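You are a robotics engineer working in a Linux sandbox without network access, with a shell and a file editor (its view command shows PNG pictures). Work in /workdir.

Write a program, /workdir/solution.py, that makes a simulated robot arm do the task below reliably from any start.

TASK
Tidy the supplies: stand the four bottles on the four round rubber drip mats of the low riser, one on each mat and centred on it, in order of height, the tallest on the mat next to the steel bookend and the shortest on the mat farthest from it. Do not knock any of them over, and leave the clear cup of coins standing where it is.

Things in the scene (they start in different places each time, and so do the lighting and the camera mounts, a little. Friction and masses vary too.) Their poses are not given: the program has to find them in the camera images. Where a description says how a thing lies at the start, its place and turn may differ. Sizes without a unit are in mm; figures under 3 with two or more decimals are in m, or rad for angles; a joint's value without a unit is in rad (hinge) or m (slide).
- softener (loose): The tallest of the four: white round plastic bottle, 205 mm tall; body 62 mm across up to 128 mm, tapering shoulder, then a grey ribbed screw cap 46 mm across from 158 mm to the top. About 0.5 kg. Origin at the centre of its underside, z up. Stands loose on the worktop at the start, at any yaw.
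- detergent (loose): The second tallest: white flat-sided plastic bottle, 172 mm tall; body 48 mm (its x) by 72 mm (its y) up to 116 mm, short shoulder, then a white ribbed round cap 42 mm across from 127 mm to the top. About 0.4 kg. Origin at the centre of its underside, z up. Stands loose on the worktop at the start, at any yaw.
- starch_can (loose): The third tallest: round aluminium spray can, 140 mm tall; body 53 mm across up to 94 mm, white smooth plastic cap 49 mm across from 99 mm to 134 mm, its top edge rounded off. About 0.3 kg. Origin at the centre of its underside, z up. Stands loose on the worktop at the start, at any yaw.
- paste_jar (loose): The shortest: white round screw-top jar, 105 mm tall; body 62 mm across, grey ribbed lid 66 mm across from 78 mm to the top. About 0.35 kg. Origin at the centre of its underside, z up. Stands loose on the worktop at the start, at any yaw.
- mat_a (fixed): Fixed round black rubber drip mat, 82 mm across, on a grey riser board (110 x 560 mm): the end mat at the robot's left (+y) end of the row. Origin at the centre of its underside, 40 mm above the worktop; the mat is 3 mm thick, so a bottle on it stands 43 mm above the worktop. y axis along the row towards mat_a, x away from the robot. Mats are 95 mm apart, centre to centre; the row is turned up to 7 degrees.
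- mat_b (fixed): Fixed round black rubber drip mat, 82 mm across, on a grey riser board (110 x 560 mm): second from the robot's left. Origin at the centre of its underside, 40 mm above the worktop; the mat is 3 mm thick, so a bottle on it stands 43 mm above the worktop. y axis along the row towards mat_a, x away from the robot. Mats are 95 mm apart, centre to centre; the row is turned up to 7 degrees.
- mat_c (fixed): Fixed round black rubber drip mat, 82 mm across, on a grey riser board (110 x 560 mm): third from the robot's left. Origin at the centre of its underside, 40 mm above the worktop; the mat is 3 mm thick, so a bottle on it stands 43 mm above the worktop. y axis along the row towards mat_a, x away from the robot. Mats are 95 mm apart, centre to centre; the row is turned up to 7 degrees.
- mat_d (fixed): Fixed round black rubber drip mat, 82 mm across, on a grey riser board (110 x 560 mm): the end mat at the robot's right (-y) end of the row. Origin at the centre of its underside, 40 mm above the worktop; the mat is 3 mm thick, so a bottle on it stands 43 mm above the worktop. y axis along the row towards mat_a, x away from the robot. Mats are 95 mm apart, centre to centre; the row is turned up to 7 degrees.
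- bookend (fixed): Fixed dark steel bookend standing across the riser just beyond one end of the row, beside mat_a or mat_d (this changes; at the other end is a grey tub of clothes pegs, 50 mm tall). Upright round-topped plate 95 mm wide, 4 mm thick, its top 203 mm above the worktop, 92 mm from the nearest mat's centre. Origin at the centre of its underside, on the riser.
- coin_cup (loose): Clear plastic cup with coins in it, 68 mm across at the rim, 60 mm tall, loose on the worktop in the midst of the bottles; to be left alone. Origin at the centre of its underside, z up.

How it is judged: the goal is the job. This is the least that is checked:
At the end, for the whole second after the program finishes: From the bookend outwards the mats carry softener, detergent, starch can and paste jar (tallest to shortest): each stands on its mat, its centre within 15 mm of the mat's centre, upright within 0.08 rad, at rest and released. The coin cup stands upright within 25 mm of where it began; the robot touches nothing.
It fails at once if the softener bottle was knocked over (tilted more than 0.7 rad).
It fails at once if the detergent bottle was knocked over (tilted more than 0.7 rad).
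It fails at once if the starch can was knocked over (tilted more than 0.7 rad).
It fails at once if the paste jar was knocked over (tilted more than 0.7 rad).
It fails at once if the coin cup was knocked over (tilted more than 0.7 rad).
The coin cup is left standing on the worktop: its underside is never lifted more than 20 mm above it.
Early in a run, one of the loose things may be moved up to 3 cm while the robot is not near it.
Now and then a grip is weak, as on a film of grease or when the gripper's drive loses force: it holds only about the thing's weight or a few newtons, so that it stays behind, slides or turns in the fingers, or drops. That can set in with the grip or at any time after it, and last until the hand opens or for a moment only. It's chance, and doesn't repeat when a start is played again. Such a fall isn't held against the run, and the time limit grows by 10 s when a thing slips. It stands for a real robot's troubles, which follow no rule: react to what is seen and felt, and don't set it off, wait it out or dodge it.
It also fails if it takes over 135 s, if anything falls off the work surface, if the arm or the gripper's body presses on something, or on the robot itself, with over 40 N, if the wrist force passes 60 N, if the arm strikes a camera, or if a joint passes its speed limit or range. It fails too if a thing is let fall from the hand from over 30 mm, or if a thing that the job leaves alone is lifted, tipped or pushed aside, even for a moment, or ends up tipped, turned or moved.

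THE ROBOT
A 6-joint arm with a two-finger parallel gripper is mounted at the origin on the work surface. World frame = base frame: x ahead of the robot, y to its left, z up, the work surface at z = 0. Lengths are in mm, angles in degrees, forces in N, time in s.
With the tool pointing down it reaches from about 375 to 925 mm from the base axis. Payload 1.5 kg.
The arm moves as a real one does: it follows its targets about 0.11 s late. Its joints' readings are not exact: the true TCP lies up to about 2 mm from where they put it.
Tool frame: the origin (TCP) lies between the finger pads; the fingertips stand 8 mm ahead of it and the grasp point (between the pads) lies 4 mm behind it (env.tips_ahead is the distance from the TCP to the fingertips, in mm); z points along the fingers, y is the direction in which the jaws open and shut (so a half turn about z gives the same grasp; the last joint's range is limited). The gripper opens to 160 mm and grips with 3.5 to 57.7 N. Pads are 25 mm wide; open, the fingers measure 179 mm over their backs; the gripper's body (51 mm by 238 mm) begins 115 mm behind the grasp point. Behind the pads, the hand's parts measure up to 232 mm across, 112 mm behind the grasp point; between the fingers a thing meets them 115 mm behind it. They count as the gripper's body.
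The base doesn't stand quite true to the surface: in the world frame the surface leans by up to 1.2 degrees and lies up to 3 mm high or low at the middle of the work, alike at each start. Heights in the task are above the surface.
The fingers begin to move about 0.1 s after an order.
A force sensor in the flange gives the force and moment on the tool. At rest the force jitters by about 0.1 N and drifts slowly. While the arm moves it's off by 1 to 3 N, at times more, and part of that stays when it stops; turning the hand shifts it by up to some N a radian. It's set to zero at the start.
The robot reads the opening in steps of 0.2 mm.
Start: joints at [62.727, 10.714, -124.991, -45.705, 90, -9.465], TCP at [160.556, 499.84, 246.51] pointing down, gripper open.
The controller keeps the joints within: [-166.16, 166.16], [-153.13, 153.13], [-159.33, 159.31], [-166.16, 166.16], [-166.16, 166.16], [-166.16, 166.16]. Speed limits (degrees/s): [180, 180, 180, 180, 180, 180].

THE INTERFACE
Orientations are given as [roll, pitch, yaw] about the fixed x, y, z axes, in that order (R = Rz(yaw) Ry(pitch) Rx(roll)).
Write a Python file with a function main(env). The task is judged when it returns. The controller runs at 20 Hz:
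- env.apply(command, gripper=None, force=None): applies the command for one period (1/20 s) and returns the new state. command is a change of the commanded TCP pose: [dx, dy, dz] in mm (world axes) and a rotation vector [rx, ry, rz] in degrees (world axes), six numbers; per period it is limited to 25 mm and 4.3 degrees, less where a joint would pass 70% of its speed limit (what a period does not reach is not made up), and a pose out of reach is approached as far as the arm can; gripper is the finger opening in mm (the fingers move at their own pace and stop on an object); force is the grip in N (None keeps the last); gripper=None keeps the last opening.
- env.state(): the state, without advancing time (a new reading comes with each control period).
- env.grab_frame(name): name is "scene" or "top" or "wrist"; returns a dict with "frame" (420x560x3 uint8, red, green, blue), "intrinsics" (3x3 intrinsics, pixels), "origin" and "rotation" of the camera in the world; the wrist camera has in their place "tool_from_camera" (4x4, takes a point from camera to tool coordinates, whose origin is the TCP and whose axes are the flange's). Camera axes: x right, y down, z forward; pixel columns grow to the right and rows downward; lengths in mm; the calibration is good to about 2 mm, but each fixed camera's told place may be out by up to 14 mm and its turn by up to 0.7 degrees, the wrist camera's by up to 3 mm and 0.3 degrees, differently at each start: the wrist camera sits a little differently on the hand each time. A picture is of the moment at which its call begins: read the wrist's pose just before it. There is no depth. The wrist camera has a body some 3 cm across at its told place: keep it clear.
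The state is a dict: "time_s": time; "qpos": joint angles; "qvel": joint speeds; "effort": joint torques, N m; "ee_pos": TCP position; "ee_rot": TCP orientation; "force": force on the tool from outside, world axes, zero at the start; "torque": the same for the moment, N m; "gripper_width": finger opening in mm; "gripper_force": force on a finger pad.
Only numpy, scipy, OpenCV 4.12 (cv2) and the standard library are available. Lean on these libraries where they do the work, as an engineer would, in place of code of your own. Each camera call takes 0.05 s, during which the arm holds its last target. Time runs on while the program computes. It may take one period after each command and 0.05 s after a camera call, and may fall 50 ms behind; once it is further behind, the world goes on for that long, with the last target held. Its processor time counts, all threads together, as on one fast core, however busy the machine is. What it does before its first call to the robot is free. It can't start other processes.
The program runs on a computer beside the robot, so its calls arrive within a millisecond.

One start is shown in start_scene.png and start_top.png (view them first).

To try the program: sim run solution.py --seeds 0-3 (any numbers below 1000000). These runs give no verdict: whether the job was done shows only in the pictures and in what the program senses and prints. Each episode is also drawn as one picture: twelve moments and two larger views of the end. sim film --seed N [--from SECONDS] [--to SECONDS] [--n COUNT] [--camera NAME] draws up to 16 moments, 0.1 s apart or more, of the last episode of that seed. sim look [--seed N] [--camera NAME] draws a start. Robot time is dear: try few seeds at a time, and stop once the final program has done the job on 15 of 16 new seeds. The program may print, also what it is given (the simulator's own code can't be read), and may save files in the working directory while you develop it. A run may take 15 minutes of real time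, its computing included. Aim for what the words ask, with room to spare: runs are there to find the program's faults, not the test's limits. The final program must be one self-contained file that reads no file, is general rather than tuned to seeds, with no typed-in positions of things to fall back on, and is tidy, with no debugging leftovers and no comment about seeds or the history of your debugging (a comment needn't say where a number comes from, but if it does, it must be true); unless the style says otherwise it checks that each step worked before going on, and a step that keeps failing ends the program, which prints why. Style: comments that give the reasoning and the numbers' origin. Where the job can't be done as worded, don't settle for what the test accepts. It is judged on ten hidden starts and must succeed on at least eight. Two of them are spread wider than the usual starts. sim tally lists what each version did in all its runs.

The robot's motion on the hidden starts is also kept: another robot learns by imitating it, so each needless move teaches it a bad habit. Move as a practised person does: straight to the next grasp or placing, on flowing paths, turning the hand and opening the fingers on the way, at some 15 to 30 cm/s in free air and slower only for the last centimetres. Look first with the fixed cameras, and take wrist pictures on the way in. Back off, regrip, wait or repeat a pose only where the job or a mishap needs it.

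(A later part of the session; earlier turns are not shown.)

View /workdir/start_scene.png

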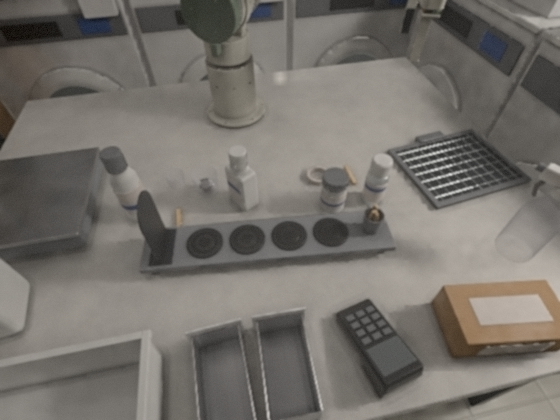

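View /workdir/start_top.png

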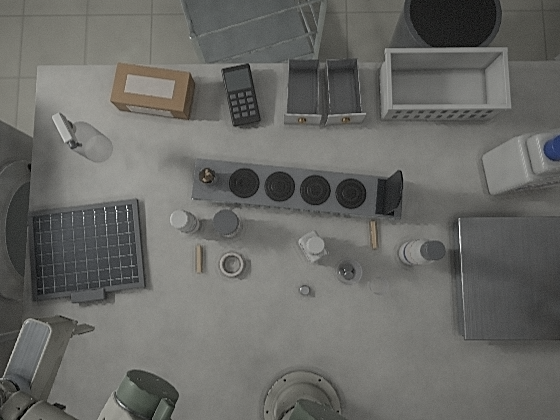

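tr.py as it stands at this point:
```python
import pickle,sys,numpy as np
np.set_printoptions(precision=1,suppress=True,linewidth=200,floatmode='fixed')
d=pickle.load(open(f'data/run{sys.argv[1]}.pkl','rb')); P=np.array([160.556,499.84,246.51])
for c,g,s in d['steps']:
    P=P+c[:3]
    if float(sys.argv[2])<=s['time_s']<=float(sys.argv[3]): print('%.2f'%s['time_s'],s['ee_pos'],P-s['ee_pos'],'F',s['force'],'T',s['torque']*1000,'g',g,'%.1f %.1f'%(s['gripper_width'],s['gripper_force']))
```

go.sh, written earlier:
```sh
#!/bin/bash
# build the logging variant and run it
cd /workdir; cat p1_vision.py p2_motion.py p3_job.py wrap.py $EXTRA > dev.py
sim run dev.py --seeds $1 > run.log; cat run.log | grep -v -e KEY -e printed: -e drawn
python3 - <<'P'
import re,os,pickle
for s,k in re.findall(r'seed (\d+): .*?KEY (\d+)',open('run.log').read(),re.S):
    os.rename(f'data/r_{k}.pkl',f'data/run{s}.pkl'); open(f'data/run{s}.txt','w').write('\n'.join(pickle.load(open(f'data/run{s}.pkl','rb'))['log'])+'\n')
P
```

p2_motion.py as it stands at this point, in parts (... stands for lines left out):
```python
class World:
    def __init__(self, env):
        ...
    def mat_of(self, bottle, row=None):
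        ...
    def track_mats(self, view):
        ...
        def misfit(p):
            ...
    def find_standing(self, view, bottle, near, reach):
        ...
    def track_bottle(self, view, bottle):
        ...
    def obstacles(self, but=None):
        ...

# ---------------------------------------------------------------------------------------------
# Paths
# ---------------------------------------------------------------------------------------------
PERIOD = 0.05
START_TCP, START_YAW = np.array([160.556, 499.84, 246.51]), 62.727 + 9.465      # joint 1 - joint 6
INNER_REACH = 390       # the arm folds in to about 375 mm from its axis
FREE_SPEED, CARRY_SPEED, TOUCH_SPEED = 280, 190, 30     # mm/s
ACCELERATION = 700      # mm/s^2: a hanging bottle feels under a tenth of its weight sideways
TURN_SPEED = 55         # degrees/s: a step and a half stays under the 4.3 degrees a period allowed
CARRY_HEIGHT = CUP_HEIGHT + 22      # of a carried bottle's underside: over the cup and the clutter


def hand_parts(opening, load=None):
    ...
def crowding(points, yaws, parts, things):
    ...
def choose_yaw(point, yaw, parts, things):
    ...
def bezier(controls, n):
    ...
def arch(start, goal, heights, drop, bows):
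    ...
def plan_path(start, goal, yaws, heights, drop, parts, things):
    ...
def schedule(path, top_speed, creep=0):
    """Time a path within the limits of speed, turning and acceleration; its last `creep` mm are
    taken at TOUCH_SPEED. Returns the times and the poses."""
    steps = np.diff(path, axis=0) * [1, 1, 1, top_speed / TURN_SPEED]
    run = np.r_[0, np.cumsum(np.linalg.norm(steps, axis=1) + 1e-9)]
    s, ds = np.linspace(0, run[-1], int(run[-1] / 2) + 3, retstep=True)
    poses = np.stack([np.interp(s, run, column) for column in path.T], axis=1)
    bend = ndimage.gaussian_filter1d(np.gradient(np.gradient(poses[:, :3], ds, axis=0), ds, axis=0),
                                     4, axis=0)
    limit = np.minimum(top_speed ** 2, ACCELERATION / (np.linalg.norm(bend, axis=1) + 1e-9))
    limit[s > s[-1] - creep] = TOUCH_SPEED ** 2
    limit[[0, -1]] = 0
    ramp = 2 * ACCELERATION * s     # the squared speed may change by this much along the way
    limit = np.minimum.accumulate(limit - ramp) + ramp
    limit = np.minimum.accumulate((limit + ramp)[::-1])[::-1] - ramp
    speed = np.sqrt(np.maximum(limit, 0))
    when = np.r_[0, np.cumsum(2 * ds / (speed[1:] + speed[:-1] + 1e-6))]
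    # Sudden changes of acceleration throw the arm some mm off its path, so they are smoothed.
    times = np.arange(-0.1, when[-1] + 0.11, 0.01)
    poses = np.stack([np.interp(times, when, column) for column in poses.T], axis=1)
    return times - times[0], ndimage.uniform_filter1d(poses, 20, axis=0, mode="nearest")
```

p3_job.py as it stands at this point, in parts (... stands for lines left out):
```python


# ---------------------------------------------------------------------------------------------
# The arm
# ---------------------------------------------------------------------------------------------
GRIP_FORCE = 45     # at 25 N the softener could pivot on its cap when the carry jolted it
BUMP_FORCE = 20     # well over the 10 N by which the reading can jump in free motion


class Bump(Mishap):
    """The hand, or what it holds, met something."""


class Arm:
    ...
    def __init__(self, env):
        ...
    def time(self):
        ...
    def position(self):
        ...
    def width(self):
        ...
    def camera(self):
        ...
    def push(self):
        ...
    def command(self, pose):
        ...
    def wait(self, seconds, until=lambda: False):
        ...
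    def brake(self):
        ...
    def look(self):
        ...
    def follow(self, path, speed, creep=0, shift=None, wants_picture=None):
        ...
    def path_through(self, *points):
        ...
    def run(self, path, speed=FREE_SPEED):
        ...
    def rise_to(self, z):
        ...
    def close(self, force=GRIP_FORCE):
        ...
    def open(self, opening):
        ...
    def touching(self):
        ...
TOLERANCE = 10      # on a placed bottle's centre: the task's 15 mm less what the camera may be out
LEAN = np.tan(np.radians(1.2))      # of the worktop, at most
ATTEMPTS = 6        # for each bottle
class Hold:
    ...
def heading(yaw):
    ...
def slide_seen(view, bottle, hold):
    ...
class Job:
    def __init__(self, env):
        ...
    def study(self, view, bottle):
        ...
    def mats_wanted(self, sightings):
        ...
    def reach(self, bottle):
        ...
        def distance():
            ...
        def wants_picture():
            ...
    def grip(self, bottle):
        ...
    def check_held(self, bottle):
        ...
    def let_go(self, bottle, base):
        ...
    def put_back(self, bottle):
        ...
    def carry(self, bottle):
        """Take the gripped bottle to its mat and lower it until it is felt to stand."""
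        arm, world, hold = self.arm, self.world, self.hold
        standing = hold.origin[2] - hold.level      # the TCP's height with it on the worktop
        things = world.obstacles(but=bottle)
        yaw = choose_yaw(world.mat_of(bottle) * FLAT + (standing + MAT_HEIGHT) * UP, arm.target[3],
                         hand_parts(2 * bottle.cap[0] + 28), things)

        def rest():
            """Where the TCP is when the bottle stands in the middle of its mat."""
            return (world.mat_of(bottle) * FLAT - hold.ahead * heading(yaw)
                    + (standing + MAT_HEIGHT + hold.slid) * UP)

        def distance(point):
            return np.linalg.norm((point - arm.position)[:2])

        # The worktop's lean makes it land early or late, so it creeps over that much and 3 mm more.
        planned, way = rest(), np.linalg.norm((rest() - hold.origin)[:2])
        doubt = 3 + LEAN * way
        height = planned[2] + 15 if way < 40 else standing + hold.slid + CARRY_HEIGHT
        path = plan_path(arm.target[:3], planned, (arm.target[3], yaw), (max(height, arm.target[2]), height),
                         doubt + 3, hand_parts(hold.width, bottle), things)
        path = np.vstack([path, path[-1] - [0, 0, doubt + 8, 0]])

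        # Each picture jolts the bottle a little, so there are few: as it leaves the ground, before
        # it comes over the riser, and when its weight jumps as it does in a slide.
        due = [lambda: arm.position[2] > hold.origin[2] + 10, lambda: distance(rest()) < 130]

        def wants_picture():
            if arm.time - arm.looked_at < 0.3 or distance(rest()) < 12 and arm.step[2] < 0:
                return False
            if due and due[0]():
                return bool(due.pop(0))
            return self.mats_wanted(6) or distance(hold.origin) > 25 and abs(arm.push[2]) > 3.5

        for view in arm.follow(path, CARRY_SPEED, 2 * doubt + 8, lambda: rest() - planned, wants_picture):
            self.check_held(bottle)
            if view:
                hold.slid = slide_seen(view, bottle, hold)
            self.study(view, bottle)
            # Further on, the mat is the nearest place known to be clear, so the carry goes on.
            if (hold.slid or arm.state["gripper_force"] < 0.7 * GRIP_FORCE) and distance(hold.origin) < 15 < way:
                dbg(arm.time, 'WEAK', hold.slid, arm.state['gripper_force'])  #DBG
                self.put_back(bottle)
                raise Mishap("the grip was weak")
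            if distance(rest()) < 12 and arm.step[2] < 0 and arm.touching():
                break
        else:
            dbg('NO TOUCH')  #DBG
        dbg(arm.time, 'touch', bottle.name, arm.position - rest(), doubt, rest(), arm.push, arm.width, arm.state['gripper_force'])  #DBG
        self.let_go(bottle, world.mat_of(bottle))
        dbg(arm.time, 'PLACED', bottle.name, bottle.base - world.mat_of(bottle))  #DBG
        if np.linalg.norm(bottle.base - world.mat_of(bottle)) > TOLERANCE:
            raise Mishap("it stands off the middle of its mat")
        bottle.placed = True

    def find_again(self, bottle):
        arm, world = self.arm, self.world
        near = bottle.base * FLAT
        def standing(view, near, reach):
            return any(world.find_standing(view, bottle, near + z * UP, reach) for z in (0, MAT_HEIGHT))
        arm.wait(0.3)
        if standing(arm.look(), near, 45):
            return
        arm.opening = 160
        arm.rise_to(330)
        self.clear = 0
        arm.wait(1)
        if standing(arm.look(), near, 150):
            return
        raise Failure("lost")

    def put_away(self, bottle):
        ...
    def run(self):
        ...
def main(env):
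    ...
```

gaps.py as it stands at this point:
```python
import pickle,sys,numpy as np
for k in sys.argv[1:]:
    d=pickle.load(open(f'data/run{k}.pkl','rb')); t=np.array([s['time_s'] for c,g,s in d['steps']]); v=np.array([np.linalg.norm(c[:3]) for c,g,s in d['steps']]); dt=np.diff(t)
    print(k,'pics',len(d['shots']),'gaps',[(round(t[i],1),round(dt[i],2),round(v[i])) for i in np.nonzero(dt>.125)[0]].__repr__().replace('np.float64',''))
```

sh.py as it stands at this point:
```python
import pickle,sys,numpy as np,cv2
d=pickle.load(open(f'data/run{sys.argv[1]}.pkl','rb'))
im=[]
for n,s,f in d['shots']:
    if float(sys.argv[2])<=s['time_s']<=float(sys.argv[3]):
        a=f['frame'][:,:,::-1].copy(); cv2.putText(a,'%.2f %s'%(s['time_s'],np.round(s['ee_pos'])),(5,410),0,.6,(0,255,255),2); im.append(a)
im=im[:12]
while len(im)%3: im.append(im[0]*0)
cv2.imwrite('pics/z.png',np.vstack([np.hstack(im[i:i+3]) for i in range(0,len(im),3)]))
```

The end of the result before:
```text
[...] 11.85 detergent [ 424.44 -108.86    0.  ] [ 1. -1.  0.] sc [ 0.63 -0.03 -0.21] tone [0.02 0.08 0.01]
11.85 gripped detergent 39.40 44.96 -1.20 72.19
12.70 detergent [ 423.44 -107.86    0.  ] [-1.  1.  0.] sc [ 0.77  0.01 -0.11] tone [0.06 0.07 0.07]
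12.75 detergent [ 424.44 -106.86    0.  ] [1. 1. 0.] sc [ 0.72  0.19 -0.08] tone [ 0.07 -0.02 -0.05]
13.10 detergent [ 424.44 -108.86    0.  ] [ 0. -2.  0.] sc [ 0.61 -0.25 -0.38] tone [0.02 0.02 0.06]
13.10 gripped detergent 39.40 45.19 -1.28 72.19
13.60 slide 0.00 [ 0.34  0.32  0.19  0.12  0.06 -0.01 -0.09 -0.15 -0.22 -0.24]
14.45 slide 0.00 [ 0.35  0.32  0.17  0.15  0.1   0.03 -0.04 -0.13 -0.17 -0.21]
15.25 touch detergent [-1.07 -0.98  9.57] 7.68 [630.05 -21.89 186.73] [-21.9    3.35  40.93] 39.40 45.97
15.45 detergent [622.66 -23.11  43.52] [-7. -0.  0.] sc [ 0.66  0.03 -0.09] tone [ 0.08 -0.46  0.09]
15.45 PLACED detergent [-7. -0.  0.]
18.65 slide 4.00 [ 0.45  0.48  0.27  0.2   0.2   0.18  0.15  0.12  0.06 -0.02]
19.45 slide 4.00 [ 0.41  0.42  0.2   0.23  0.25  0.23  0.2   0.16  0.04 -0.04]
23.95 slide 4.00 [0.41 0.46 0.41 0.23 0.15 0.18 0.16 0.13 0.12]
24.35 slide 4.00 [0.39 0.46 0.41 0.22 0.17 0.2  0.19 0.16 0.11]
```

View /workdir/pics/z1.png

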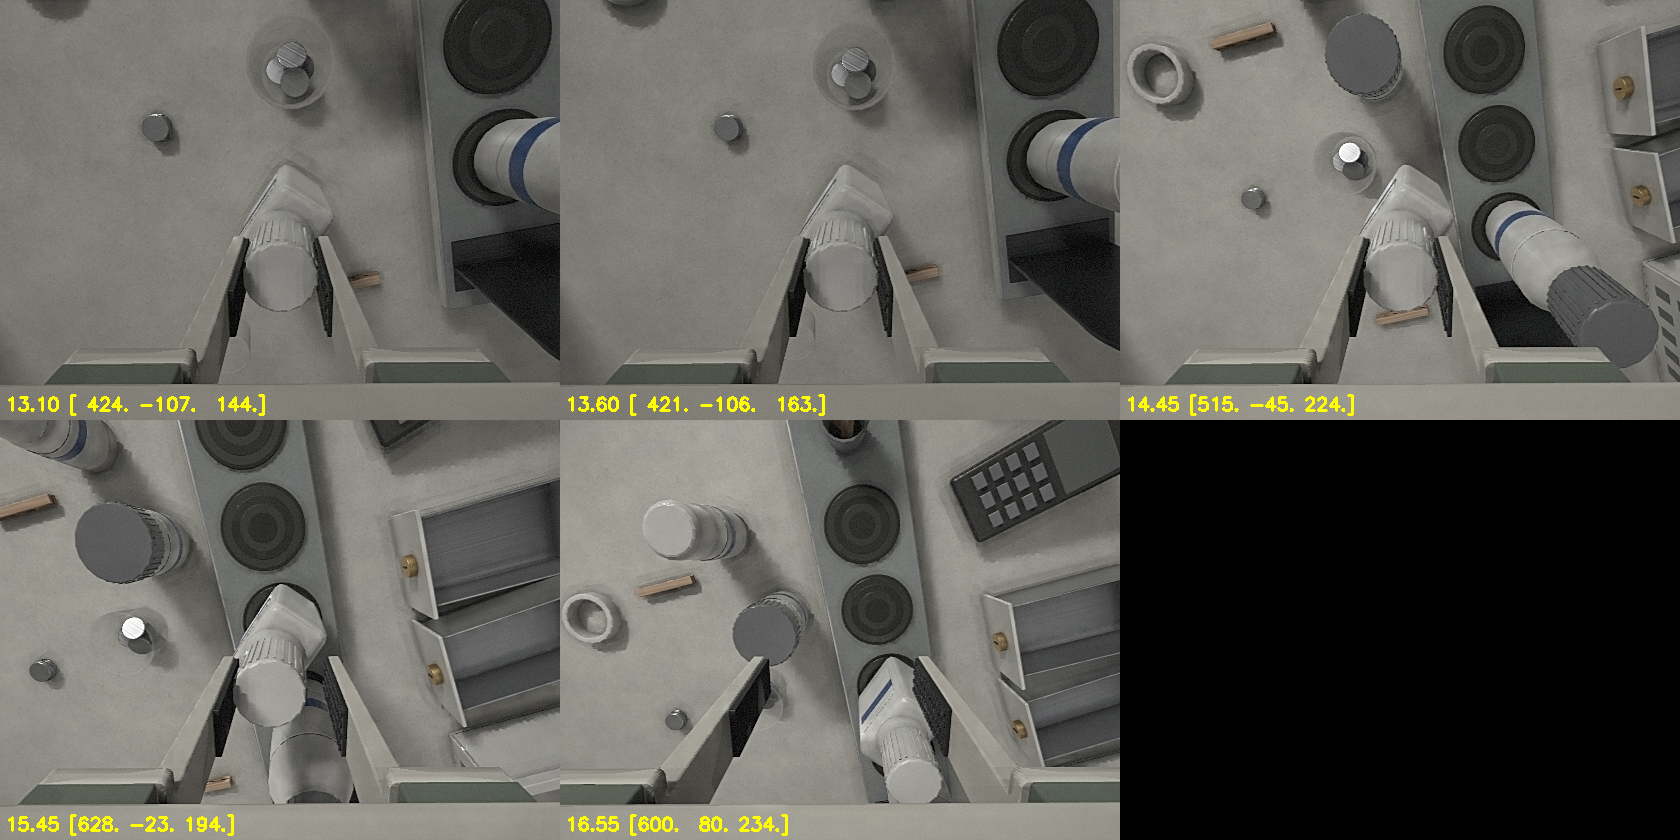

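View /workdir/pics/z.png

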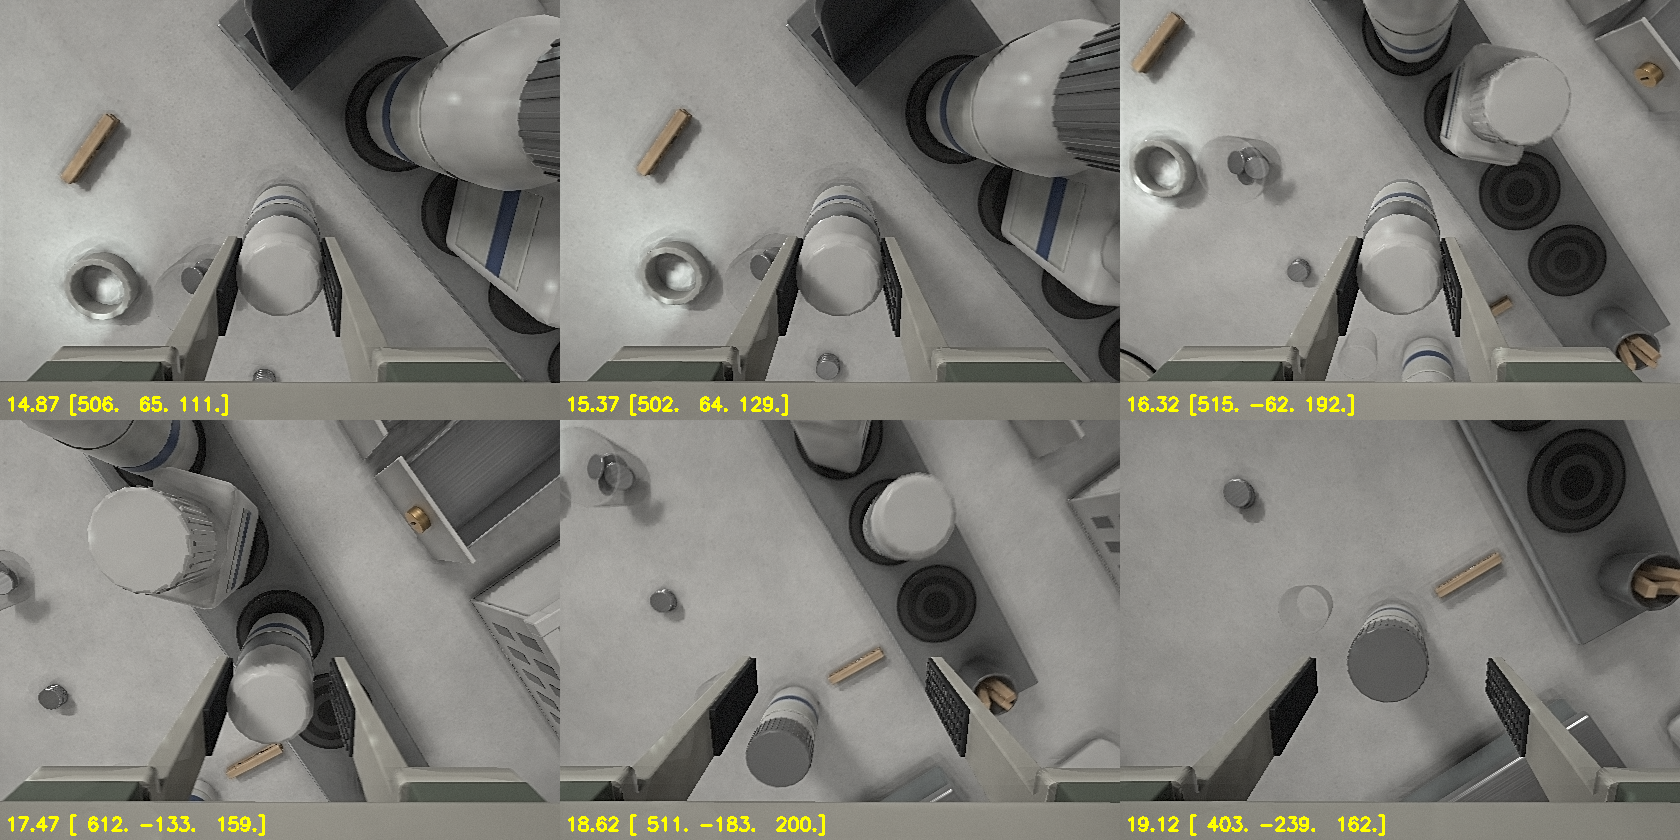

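```bash
cd /workdir; python3 - <<'E'
s=open('p2_motion.py').read()
s=s.replace("FREE_SPEED, CARRY_SPEED, TOUCH_SPEED = 280, 190, 30     # mm/s","""FREE_SPEED, CARRY_SPEED = 280, 190      # mm/s
# The arm is stiff: a bottle landing at 100 mm/s pressed with 45 N before the arm could stop.
LOWER_SPEED, TOUCH_SPEED = 70, 28""")
s=s.replace('''    limit[s > s[-1] - creep] = TOUCH_SPEED ** 2
''','''    if creep:
        limit = np.minimum(limit, np.where(s > s[-1] - creep - 25, LOWER_SPEED ** 2, np.inf))
        limit[s > s[-1] - creep] = TOUCH_SPEED ** 2
''').replace("""its last `creep` mm are
    taken at TOUCH_SPEED. Returns""","""its last `creep` mm are
    taken at TOUCH_SPEED, and the 25 mm before at LOWER_SPEED. Returns""")
open('p2_motion.py','w').write(s)
s=open('p3_job.py').read()
s=s.replace('''            if distance(rest()) < 12 and arm.step[2] < 0 and arm.touching():
                break
''','''            if distance(rest()) < 12 and arm.step[2] < 0:
                arm.squeeze = LIGHT_GRIP
                if arm.touching():
                    break
''')
s=s.replace("BUMP_FORCE = 20 ","LIGHT_GRIP = 18     # for setting down: the pads give way before the wrist feels its limit of 60 N\nBUMP_FORCE = 20 ")
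s=s.replace('''        if standing(arm.look(), near, 150):
            return
''','''        if standing(arm.look(), near, 150):
            return
        for d in ([-90,0,0],[-90,-120,0],[0,-120,-40],[-60,60,-40]):  #DBG
            arm.run(arm.path_through(near+d+330*UP)); arm.wait(.3); arm.look()  #DBG
''')
s=s.replace("path, CARRY_SPEED, 2 * doubt + 8,","path, CARRY_SPEED, 2 * doubt + 10,")
open('p3_job.py','w').write(s)
E
cat > inj.py <<'E'

_apply = _Env.apply
def _inj(s, c, g=None, f=None):
    st = s.e.state()
    if not hasattr(s, 'n'):
        r = np.random.default_rng(int(s.k) + SALT); s.n = 0; s.org = None; s.left = 0
        s.plan = PLAN(r); print('inject', s.plan)
    if g == 0 and st['gripper_force'] > 30 and s.org is None: s.org = np.array(st['ee_pos']); s.n += 1
    if g and s.left == 0: s.org = None
    if s.org is not None and s.n in s.plan and np.linalg.norm(np.array(st['ee_pos']) - s.org) > s.plan[s.n]:
        del s.plan[s.n]; s.left = 3; s.w = st['gripper_width']; dbg(st['time_s'], 'INJECT')
    if s.left: s.left -= 1; g = s.w + 3
    return _apply(s, c, g, f)
_Env.apply = _inj
SALT = 0
def PLAN(r):
    k = int(r.integers(1, 4))
    return {n: round(r.uniform(85, 160)) for n in range(k, 12, 2)}
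E
EXTRA=inj.py ./go.sh 6-11; grep -E "touch|GATE|SHIFT|WEAK|NO T|INJ" data/run{6,7,8,9,10,11}.txt
```

```text
seed 6: ran (50.58 s, 1.48 s of it while the program computed)
  peaks (forces smoothed over 0.04 s; joint_speed as a share of its limit): {'wrist_N': 11.68, 'joint_speed': 0.44}
    inject {2: 99, 4: 129, 6: 115, 8: 152, 10: 99}
    5.3 s, softener: it slipped out of the fingers
    6.8 s, softener: the cap is not well between the pads
    10.8 s, softener: it slipped out of the fingers
    21.5 s, detergent: it slipped out of the fingers
    27.1 s, detergent: the cap is not well between the pads
    32.7 s, detergent: the cap is not well between the pads
    38.2 s, detergent: the cap is not well between the pads
    43.7 s, detergent: the cap is not well between the pads
    49.2 s, detergent: the cap is not well between the pads
    Stopped: the detergent could not be put away in 6 tries
seed 7: ran (14.71 s, 1.26 s of it while the program computed)
  peaks (forces smoothed over 0.04 s; joint_speed as a share of its limit): {'wrist_N': 6.09, 'joint_speed': 0.23}
    inject {1: 149, 3: 149, 5: 153, 7: 148, 9: 88, 11: 151}
    6.0 s, softener: it slipped out of the fingers
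    Stopped: lost
seed 8: ran (27.38 s, 1.58 s of it while the program computed)
  peaks (forces smoothed over 0.04 s; joint_speed as a share of its limit): {'wrist_N': 8.31, 'joint_speed': 0.34}
    inject {2: 151, 4: 131, 6: 95, 8: 139, 10: 93}
    11.6 s, detergent: it slipped out of the fingers
    17.4 s, detergent: the cap is not well between the pads
    Stopped: lost
seed 9: ran (17.35 s, 1.1 s of it while the program computed)
  peaks (forces smoothed over 0.04 s; joint_speed as a share of its limit): {'wrist_N': 7.72, 'joint_speed': 0.27}
    inject {1: 136, 3: 142, 5: 155, 7: 137, 9: 140, 11: 141}
    7.8 s, softener: it slipped out of the fingers
    Stopped: lost
seed 10: ran (30.96 s, 1.56 s of it while the program computed)
  peaks (forces smoothed over 0.04 s; joint_speed as a share of its limit): {'wrist_N': 12.98, 'joint_speed': 0.29}
    inject {3: 109, 5: 139, 7: 116, 9: 110, 11: 122}
    21.1 s, starch can: it slipped out of the fingers
    Stopped: lost
seed 11: ran (17.81 s, 1.21 s of it while the program computed)
  peaks (forces smoothed over 0.04 s; joint_speed as a share of its limit): {'wrist_N': 5.96, 'joint_speed': 0.22}
    inject {2: 138, 4: 159, 6: 132, 8: 103, 10: 86}
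    6.0 s, softener: the grip was weak
    8.4 s, softener: it slipped out of the fingers
    Stopped: lost
6 run
data/run6.txt:10.22 INJECT
data/run6.txt:16.72 touch softener [1.19 1.22 8.22] 5.64 [655.39 147.97 217.55] [-7.25 -0.03 18.44] 43.56 18.18
data/run6.txt:20.91 INJECT
data/run7.txt:5.40 INJECT
data/run7.txt:5.55 WEAK 0.00 0.00
data/run8.txt:6.90 touch softener [1.07 0.52 3.03] 6.51 [624.14 -33.04 217.39] [-5.94  1.43 13.83] 43.56 17.89
data/run8.txt:11.05 INJECT
data/run9.txt:7.30 INJECT
data/run10.txt:8.90 touch softener [ 1.36 -1.09  2.35] 7.13 [ 644.53 -223.69  217.65] [-6.02  2.24 14.7 ] 43.56 17.95
data/run10.txt:16.50 touch detergent [ 1.58 -0.36  6.41] 12.01 [ 651.98 -130.16  186.74] [-7.59  1.96 16.06] 39.60 17.98
data/run10.txt:20.60 INJECT
data/run11.txt:3.21 GATE 19.71 inf
data/run11.txt:5.16 WEAK 0.00 18.90
data/run11.txt:7.81 INJECT
```

```bash
cd /workdir; cat > last.py <<'E'
import pickle,sys,numpy as np,cv2
rows=[]
for k in sys.argv[1:]:
    d=pickle.load(open(f'data/run{k}.pkl','rb')); w=[x for x in d['shots'] if x[0]=='wrist']; sc=[x for x in d['shots'] if x[0]=='scene'][-1]
    rows.append(np.hstack([x[2]['frame'][:,:,::-1] for x in (w[-5],w[-4],w[-1],sc)]))
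cv2.imwrite('pics/z.png',cv2.resize(np.vstack(rows),None,fx=.8,fy=.8,interpolation=cv2.INTER_AREA))
E
python3 last.py 6 7 8 9 10 11; python3 tr.py 6 4.2 7; sed -n 5,40p data/run6.txt
```

View /workdir/pics/z.png

```text
4.22 [483.5  63.3 181.2] [ 2.0  0.5 -5.5] F [-0.2  0.4 -0.7] T [-25.1  -8.9 -11.6] g 110 110.1 0.0
4.27 [483.5  63.2 177.0] [ 2.0  0.5 -2.5] F [-0.5  0.3  0.3] T [-41.1  13.2 -26.1] g 110 110.1 0.0
4.32 [483.8  63.2 174.7] [ 1.7  0.4 -0.6] F [-0.6 -0.1 -0.4] T [-49.4  10.8 -10.2] g 110 110.1 0.0
4.37 [484.4  63.2 174.0] [ 1.0  0.4 -0.0] F [-0.2  0.4 -0.6] T [-39.9   3.8  -1.2] g 110 110.1 0.0
4.47 [485.9  63.2 174.9] [-0.4  0.5 -0.9] F [-0.4 -0.6  0.3] T [-37.6  11.4 -17.0] g 0 110.1 0.0
4.52 [486.0  63.2 175.0] [-0.5  0.4 -1.0] F [-0.5 -0.6 -0.2] T [-32.6  14.2 -20.9] g 0 110.1 0.0
4.57 [485.9  63.2 174.8] [-0.4  0.5 -0.8] F [-0.6 -0.4 -0.3] T [-45.3  40.9 -14.8] g 0 105.5 0.0
4.62 [486.0  63.2 174.9] [-0.5  0.4 -0.9] F [-0.6 -0.5  0.1] T [-21.2  17.6 -30.3] g 0 97.4 0.0
4.67 [486.1  63.2 175.0] [-0.6  0.4 -1.0] F [-0.7 -0.7  0.2] T [-52.3  30.7 -18.8] g 0 87.9 0.0
4.72 [486.0  63.2 174.9] [-0.5  0.4 -0.9] F [-0.6 -0.4 -0.1] T [-18.2  40.6  -6.2] g 0 78.0 0.0
4.77 [485.9  63.2 174.8] [-0.5  0.4 -0.8] F [-0.6 -0.8  0.0] T [-34.4  39.4 -30.7] g 0 68.1 0.0
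4.82 [485.8  63.2 174.6] [-0.3  0.4 -0.6] F [-0.6 -0.2  0.2] T [-31.4  44.5 -22.6] g 0 57.8 0.0
4.87 [485.7  63.2 174.5] [-0.2  0.4 -0.5] F [-2.4 -0.5  2.0] T [ 26.7 564.6 -25.1] g 0 47.7 1.4
4.92 [485.7  63.3 174.4] [-0.2  0.3 -0.4] F [-0.6  0.2 -0.2] T [ -9.9 -49.8 -18.5] g 0 43.4 45.0
5.02 [485.8  63.4 174.4] [-0.3  0.2 -0.2] F [-2.0  0.1  2.1] T [ 20.6 220.1 -33.1] g 0 43.4 45.0
5.07 [485.5  63.8 174.2] [-0.0 -0.2  0.4] F [-1.4  1.3 -0.1] T [228.5 243.9  14.7] g 0 36.6 0.4
5.12 [485.5  63.7 174.0] [-0.1 -0.1  1.0] F [-0.9  0.5 -1.4] T [139.9 188.7 -14.4] g 110 30.3 43.2
5.17 [485.3  63.9 174.0] [ 0.1 -0.3  1.2] F [-0.9  1.3  0.9] T [256.3 806.1 -29.8] g 110 28.5 39.1
5.22 [484.8  63.6 174.0] [ 0.6 -0.0  1.3] F [-1.1  0.3 -0.8] T [  7.1  55.0 -39.0] g 110 32.9 0.0
5.27 [485.1  63.6 174.5] [0.4 0.0 0.8] F [-0.5 -0.3 -0.1] T [-19.5 -17.2 -10.0] g 110 41.0 0.0
5.37 [485.1  63.9 174.9] [ 0.4 -0.3  0.4] F [-0.9  0.5  0.6] T [ 93.7  88.8 -60.1] g 0 60.4 0.3
5.42 [485.0  63.8 174.8] [ 0.5 -0.2  0.5] F [-0.9  0.4 -0.3] T [ 87.4  -3.1 -43.0] g 0 70.5 0.3
5.47 [484.9  64.0 174.7] [ 0.6 -0.4  0.5] F [-0.8  0.9  0.1] T [142.8  85.2 -43.0] g 0 71.7 0.4
5.52 [485.0  63.9 174.9] [ 0.4 -0.3  0.4] F [-1.2  0.9  1.3] T [147.6 179.1 -38.0] g 0 65.5 0.4
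5.57 [485.2  63.7 175.0] [ 0.2 -0.1  0.2] F [-1.2  0.1  0.7] T [ 89.4 148.8 -38.6] g 0 56.8 0.3
5.62 [485.3  63.8 175.1] [ 0.2 -0.2  0.2] F [-0.8  0.7  0.9] T [118.1 118.8 -38.6] g 0 47.1 0.3
5.67 [485.4  63.8 175.2] [ 0.1 -0.2  0.1] F [-0.7  0.7  1.0] T [149.7  83.4 -25.4] g 0 37.2 0.3
5.72 [485.6  63.8 175.3] [-0.1 -0.2 -0.1] F [-0.4  0.8  1.0] T [170.5  42.0 -32.2] g 0 27.1 0.4
5.77 [485.6  63.7 175.3] [-0.1 -0.1 -0.1] F [-0.8  0.4  0.6] T [129.2  20.5 -24.9] g 0 17.0 0.4
5.82 [485.5  63.7 175.3] [-0.0 -0.1 -0.0] F [-0.7  0.6 -0.2] T [115.8 -46.2 -14.7] g 0 7.1 0.3
5.87 [485.7  63.7 175.4] [-0.2 -0.0 -0.1] F [ 0.2  0.5 -0.2] T [129.5 -91.7 -17.8] g 0 2.6 0.3
5.92 [485.7  63.7 175.4] [-0.2 -0.1 -0.1] F [0.1 0.7 0.6] T [136.6 -86.6  -7.0] g 0 0.8 0.4
5.97 [485.7  63.6 175.5] [-0.3  0.1 -0.2] F [0.1 0.5 0.0] T [ 64.5 -93.3  10.0] g 0 0.4 0.3
6.02 [485.7  63.6 175.4] [-0.3  0.0 -0.2] F [0.1 0.4 0.1] T [117.0 -80.8 -14.6] g 0 0.4 0.3
6.07 [485.7  63.6 175.4] [-0.2 -0.0 -0.1] F [-0.2  0.6 -0.2] T [ 137.3 -103.9   -3.5] g 0 0.4 0.4
6.12 [485.7  63.6 175.4] [-0.2 -0.0 -0.1] F [-0.2  0.7 -0.1] T [138.6 -66.4  -8.8] g 0 0.4 0.3
6.17 [485.7  63.6 175.4] [-0.2 -0.0 -0.1] F [-0.0  0.7 -0.2] T [114.0 -67.8  -2.7] g 0 0.4 0.3
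6.22 [485.7  63.6 175.4] [-0.2 -0.0 -0.1] F [ 0.1  0.9 -0.2] T [133.6 -93.6  -5.5] g 0 0.4 0.3
6.27 [485.7  63.6 175.4] [-0.2 -0.0 -0.1] F [-0.2  0.8  0.1] T [142.0 -79.9 -11.0] g 0 0.4 0.3
6.32 [485.7  63.6 175.4] [-0.2 -0.0 -0.1] F [ 0.4  0.9 -0.2] T [119.8 -79.4  -3.7] g 0 0.4 0.3
6.37 [485.7  63.6 175.4] [-0.2 -0.0 -0.1] F [ 0.2  0.7 -0.1] T [134.9 -89.1  -2.6] g 0 0.4 0.3
6.42 [485.7  63.6 175.4] [-0.2 -0.0 -0.1] F [0.0 0.9 0.1] T [131.3 -70.6  -2.6] g 0 0.4 0.3
6.47 [485.7  63.6 175.4] [-0.2 -0.0 -0.1] F [ 0.2  0.7 -0.2] T [133.3 -87.2   5.1] g 0 0.4 0.3
6.52 [485.7  63.6 175.4] [-0.2 -0.0 -0.1] F [ 0.2  0.8 -0.2] T [139.1 -76.2  -1.2] g 0 0.4 0.3
6.62 [485.7  63.6 175.4] [-0.2 -0.0 -0.1] F [ 0.2  1.0 -0.1] T [132.7 -74.9  -9.5] g 110 0.4 0.3
6.67 [485.7  63.6 175.4] [-0.2 -0.0 -0.1] F [ 0.2  1.0 -0.2] T [143.2 -91.4 -12.8] g 110 0.4 0.3
6.72 [485.8  63.6 175.5] [-0.3  0.0 -0.2] F [ 0.3  0.7 -0.0] T [ 101.4 -129.9   -3.1] g 110 4.9 0.3
6.77 [485.8  63.5 175.5] [-0.3  0.1 -0.2] F [ 0.3  0.7 -0.1] T [  71.7 -131.0   -4.2] g 110 13.1 0.3
6.82 [485.7  63.5 175.4] [-0.3  0.1 -0.2] F [0.4 0.5 0.1] T [  77.0 -106.0   -5.6] g 110 22.4 0.2
6.87 [485.7  63.5 175.4] [-0.2  0.1 -0.1] F [ 0.5  0.5 -0.4] T [  76.7 -130.1   -8.9] g 110 32.3 0.3
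6.92 [485.7  63.5 175.4] [-0.2  0.1 -0.2] F [0.0 0.3 0.3] T [ 55.8 -66.3  -9.5] g 110 42.4 0.1
6.97 [485.7  63.6 175.4] [-0.2  0.0 -0.1] F [0.4 0.8 0.0] T [ 133.0 -108.5  -12.0] g 110 52.5 0.3
3.67 softener [485.44  63.54   0.  ] [-1. -2.  0.] sc [0.74 0.16 0.13] tone [-0.48 -0.05 -0.05]
4.37 softener [484.44  63.54   0.  ] [-1.  0.  0.] sc [ 0.72 -0.12 -0.22] tone [-0.48 -0.04 -0.05]
4.92 softener [486.44  62.54   0.  ] [ 2. -1.  0.] sc [ 0.54 -0.   -0.1 ] tone [-0.52 -0.41 -0.51]
4.92 gripped softener 43.36 44.99 -0.54 72.19
5.27 softener [488.52  40.81   0.  ] [  3. -23.   0.] sc [-0.34 -0.32 -0.31] tone [-0.06 -0.07 -0.05]
5.27 UNSEEN before grip
6.52 softener [512.52  63.81   0.  ] [27.  0.  0.] sc [-0.19 -0.36 -0.44] tone [-0.23  0.09 -0.2 ]
6.52 UNSEEN after grip
6.52 gripped softener 0.40 0.34 0.11 72.19
7.07 softener [456.52  40.81   0.  ] [-29. -23.   0.] sc [ 0.64  0.16 -0.01] tone [-0.55 -0.07 -0.08]
7.67 softener [451.52  44.81   0.  ] [-5.  4.  0.] sc [ 0.54  0.02 -0.02] tone [-0.62 -0.04 -0.04]
8.12 softener [451.52  44.81   0.  ] [0. 0. 0.] sc [ 0.78  0.01 -0.12] tone [-0.43 -0.06  0.02]
8.57 softener [451.52  44.81   0.  ] [0. 0. 0.] sc [ 0.73 -0.27 -0.29] tone [-0.48 -0.07 -0.07]
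9.12 softener [452.52  43.81   0.  ] [ 1. -1.  0.] sc [ 0.55  0.01 -0.21] tone [-0.51 -0.43 -0.48]
9.12 gripped softener 43.36 44.96 -0.58 72.19
9.62 slide 0.00 [ 0.29  0.23  0.12 -0.06 -0.18 -0.18 -0.18 -0.24 -0.23 -0.21]
10.22 INJECT
10.47 slide 8.00 [-0.26 -0.24 -0.22 -0.23 -0.25 -0.26 -0.25 -0.28 -0.29 -0.27]
11.07 softener [577.61  80.36   0.  ] [  9. -25.   0.] sc [0.26 0.18 0.15] tone [-0.01 -0.01 -0.02]
11.07 softener [601.61 107.36  43.  ] [33.  2.  0.] sc [-0.3] tone [-0.02]
12.97 softener [541.61  91.36   0.  ] [-27. -14.   0.] sc [0.95 0.27 0.23] tone [-0.44 -0.01  0.05]
13.42 softener [542.61  91.36   0.  ] [1. 0. 0.] sc [ 0.9  -0.04 -0.17] tone [-0.44 -0.44  0.02]
14.32 softener [542.61  91.36   0.  ] [0. 0. 0.] sc [ 0.82 -0.13 -0.35] tone [-0.48 -0.02 -0.02]
14.87 softener [543.61  91.36   0.  ] [1. 0. 0.] sc [ 0.54 -0.1  -0.27] tone [-0.53 -0.44 -0.05]
14.87 gripped softener 43.36 44.97 0.34 72.19
15.42 slide 0.00 [ 0.3   0.25  0.14 -0.02 -0.1  -0.12 -0.16 -0.16 -0.16 -0.16]
15.82 slide 0.00 [ 0.33  0.31  0.2  -0.01 -0.13 -0.12 -0.16 -0.17 -0.21 -0.2 ]
16.72 touch softener [1.19 1.22 8.22] 5.64 [655.39 147.97 217.55] [-7.25 -0.03 18.44] 43.56 18.18
16.92 softener [651.49 150.29  46.64] [-4.  2.  0.] sc [ 0.62 -0.14 -0.1 ] tone [-0.47 -0.48 -0.45]
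16.92 PLACED softener [-4.  2.  0.]
17.82 detergent [536.71 313.84   0.  ] [ 4. -1.  0.] sc [0.71 0.21 0.12] tone [0.04 0.1  0.11]
18.32 detergent [536.71 314.84   0.  ] [0. 1. 0.] sc [ 0.61 -0.05 -0.05] tone [0.   0.05 0.07]
19.07 detergent [536.71 312.84   0.  ] [ 0. -2.  0.] sc [ 0.68  0.01 -0.07] tone [0.01 0.02 0.02]
19.52 detergent [537.71 313.84   0.  ] [1. 1. 0.] sc [ 0.33 -0.11 -0.19] tone [-0.01  0.01  0.01]
19.52 UNSEEN after grip
19.52 gripped detergent 39.40 44.97 -2.32 72.19
```

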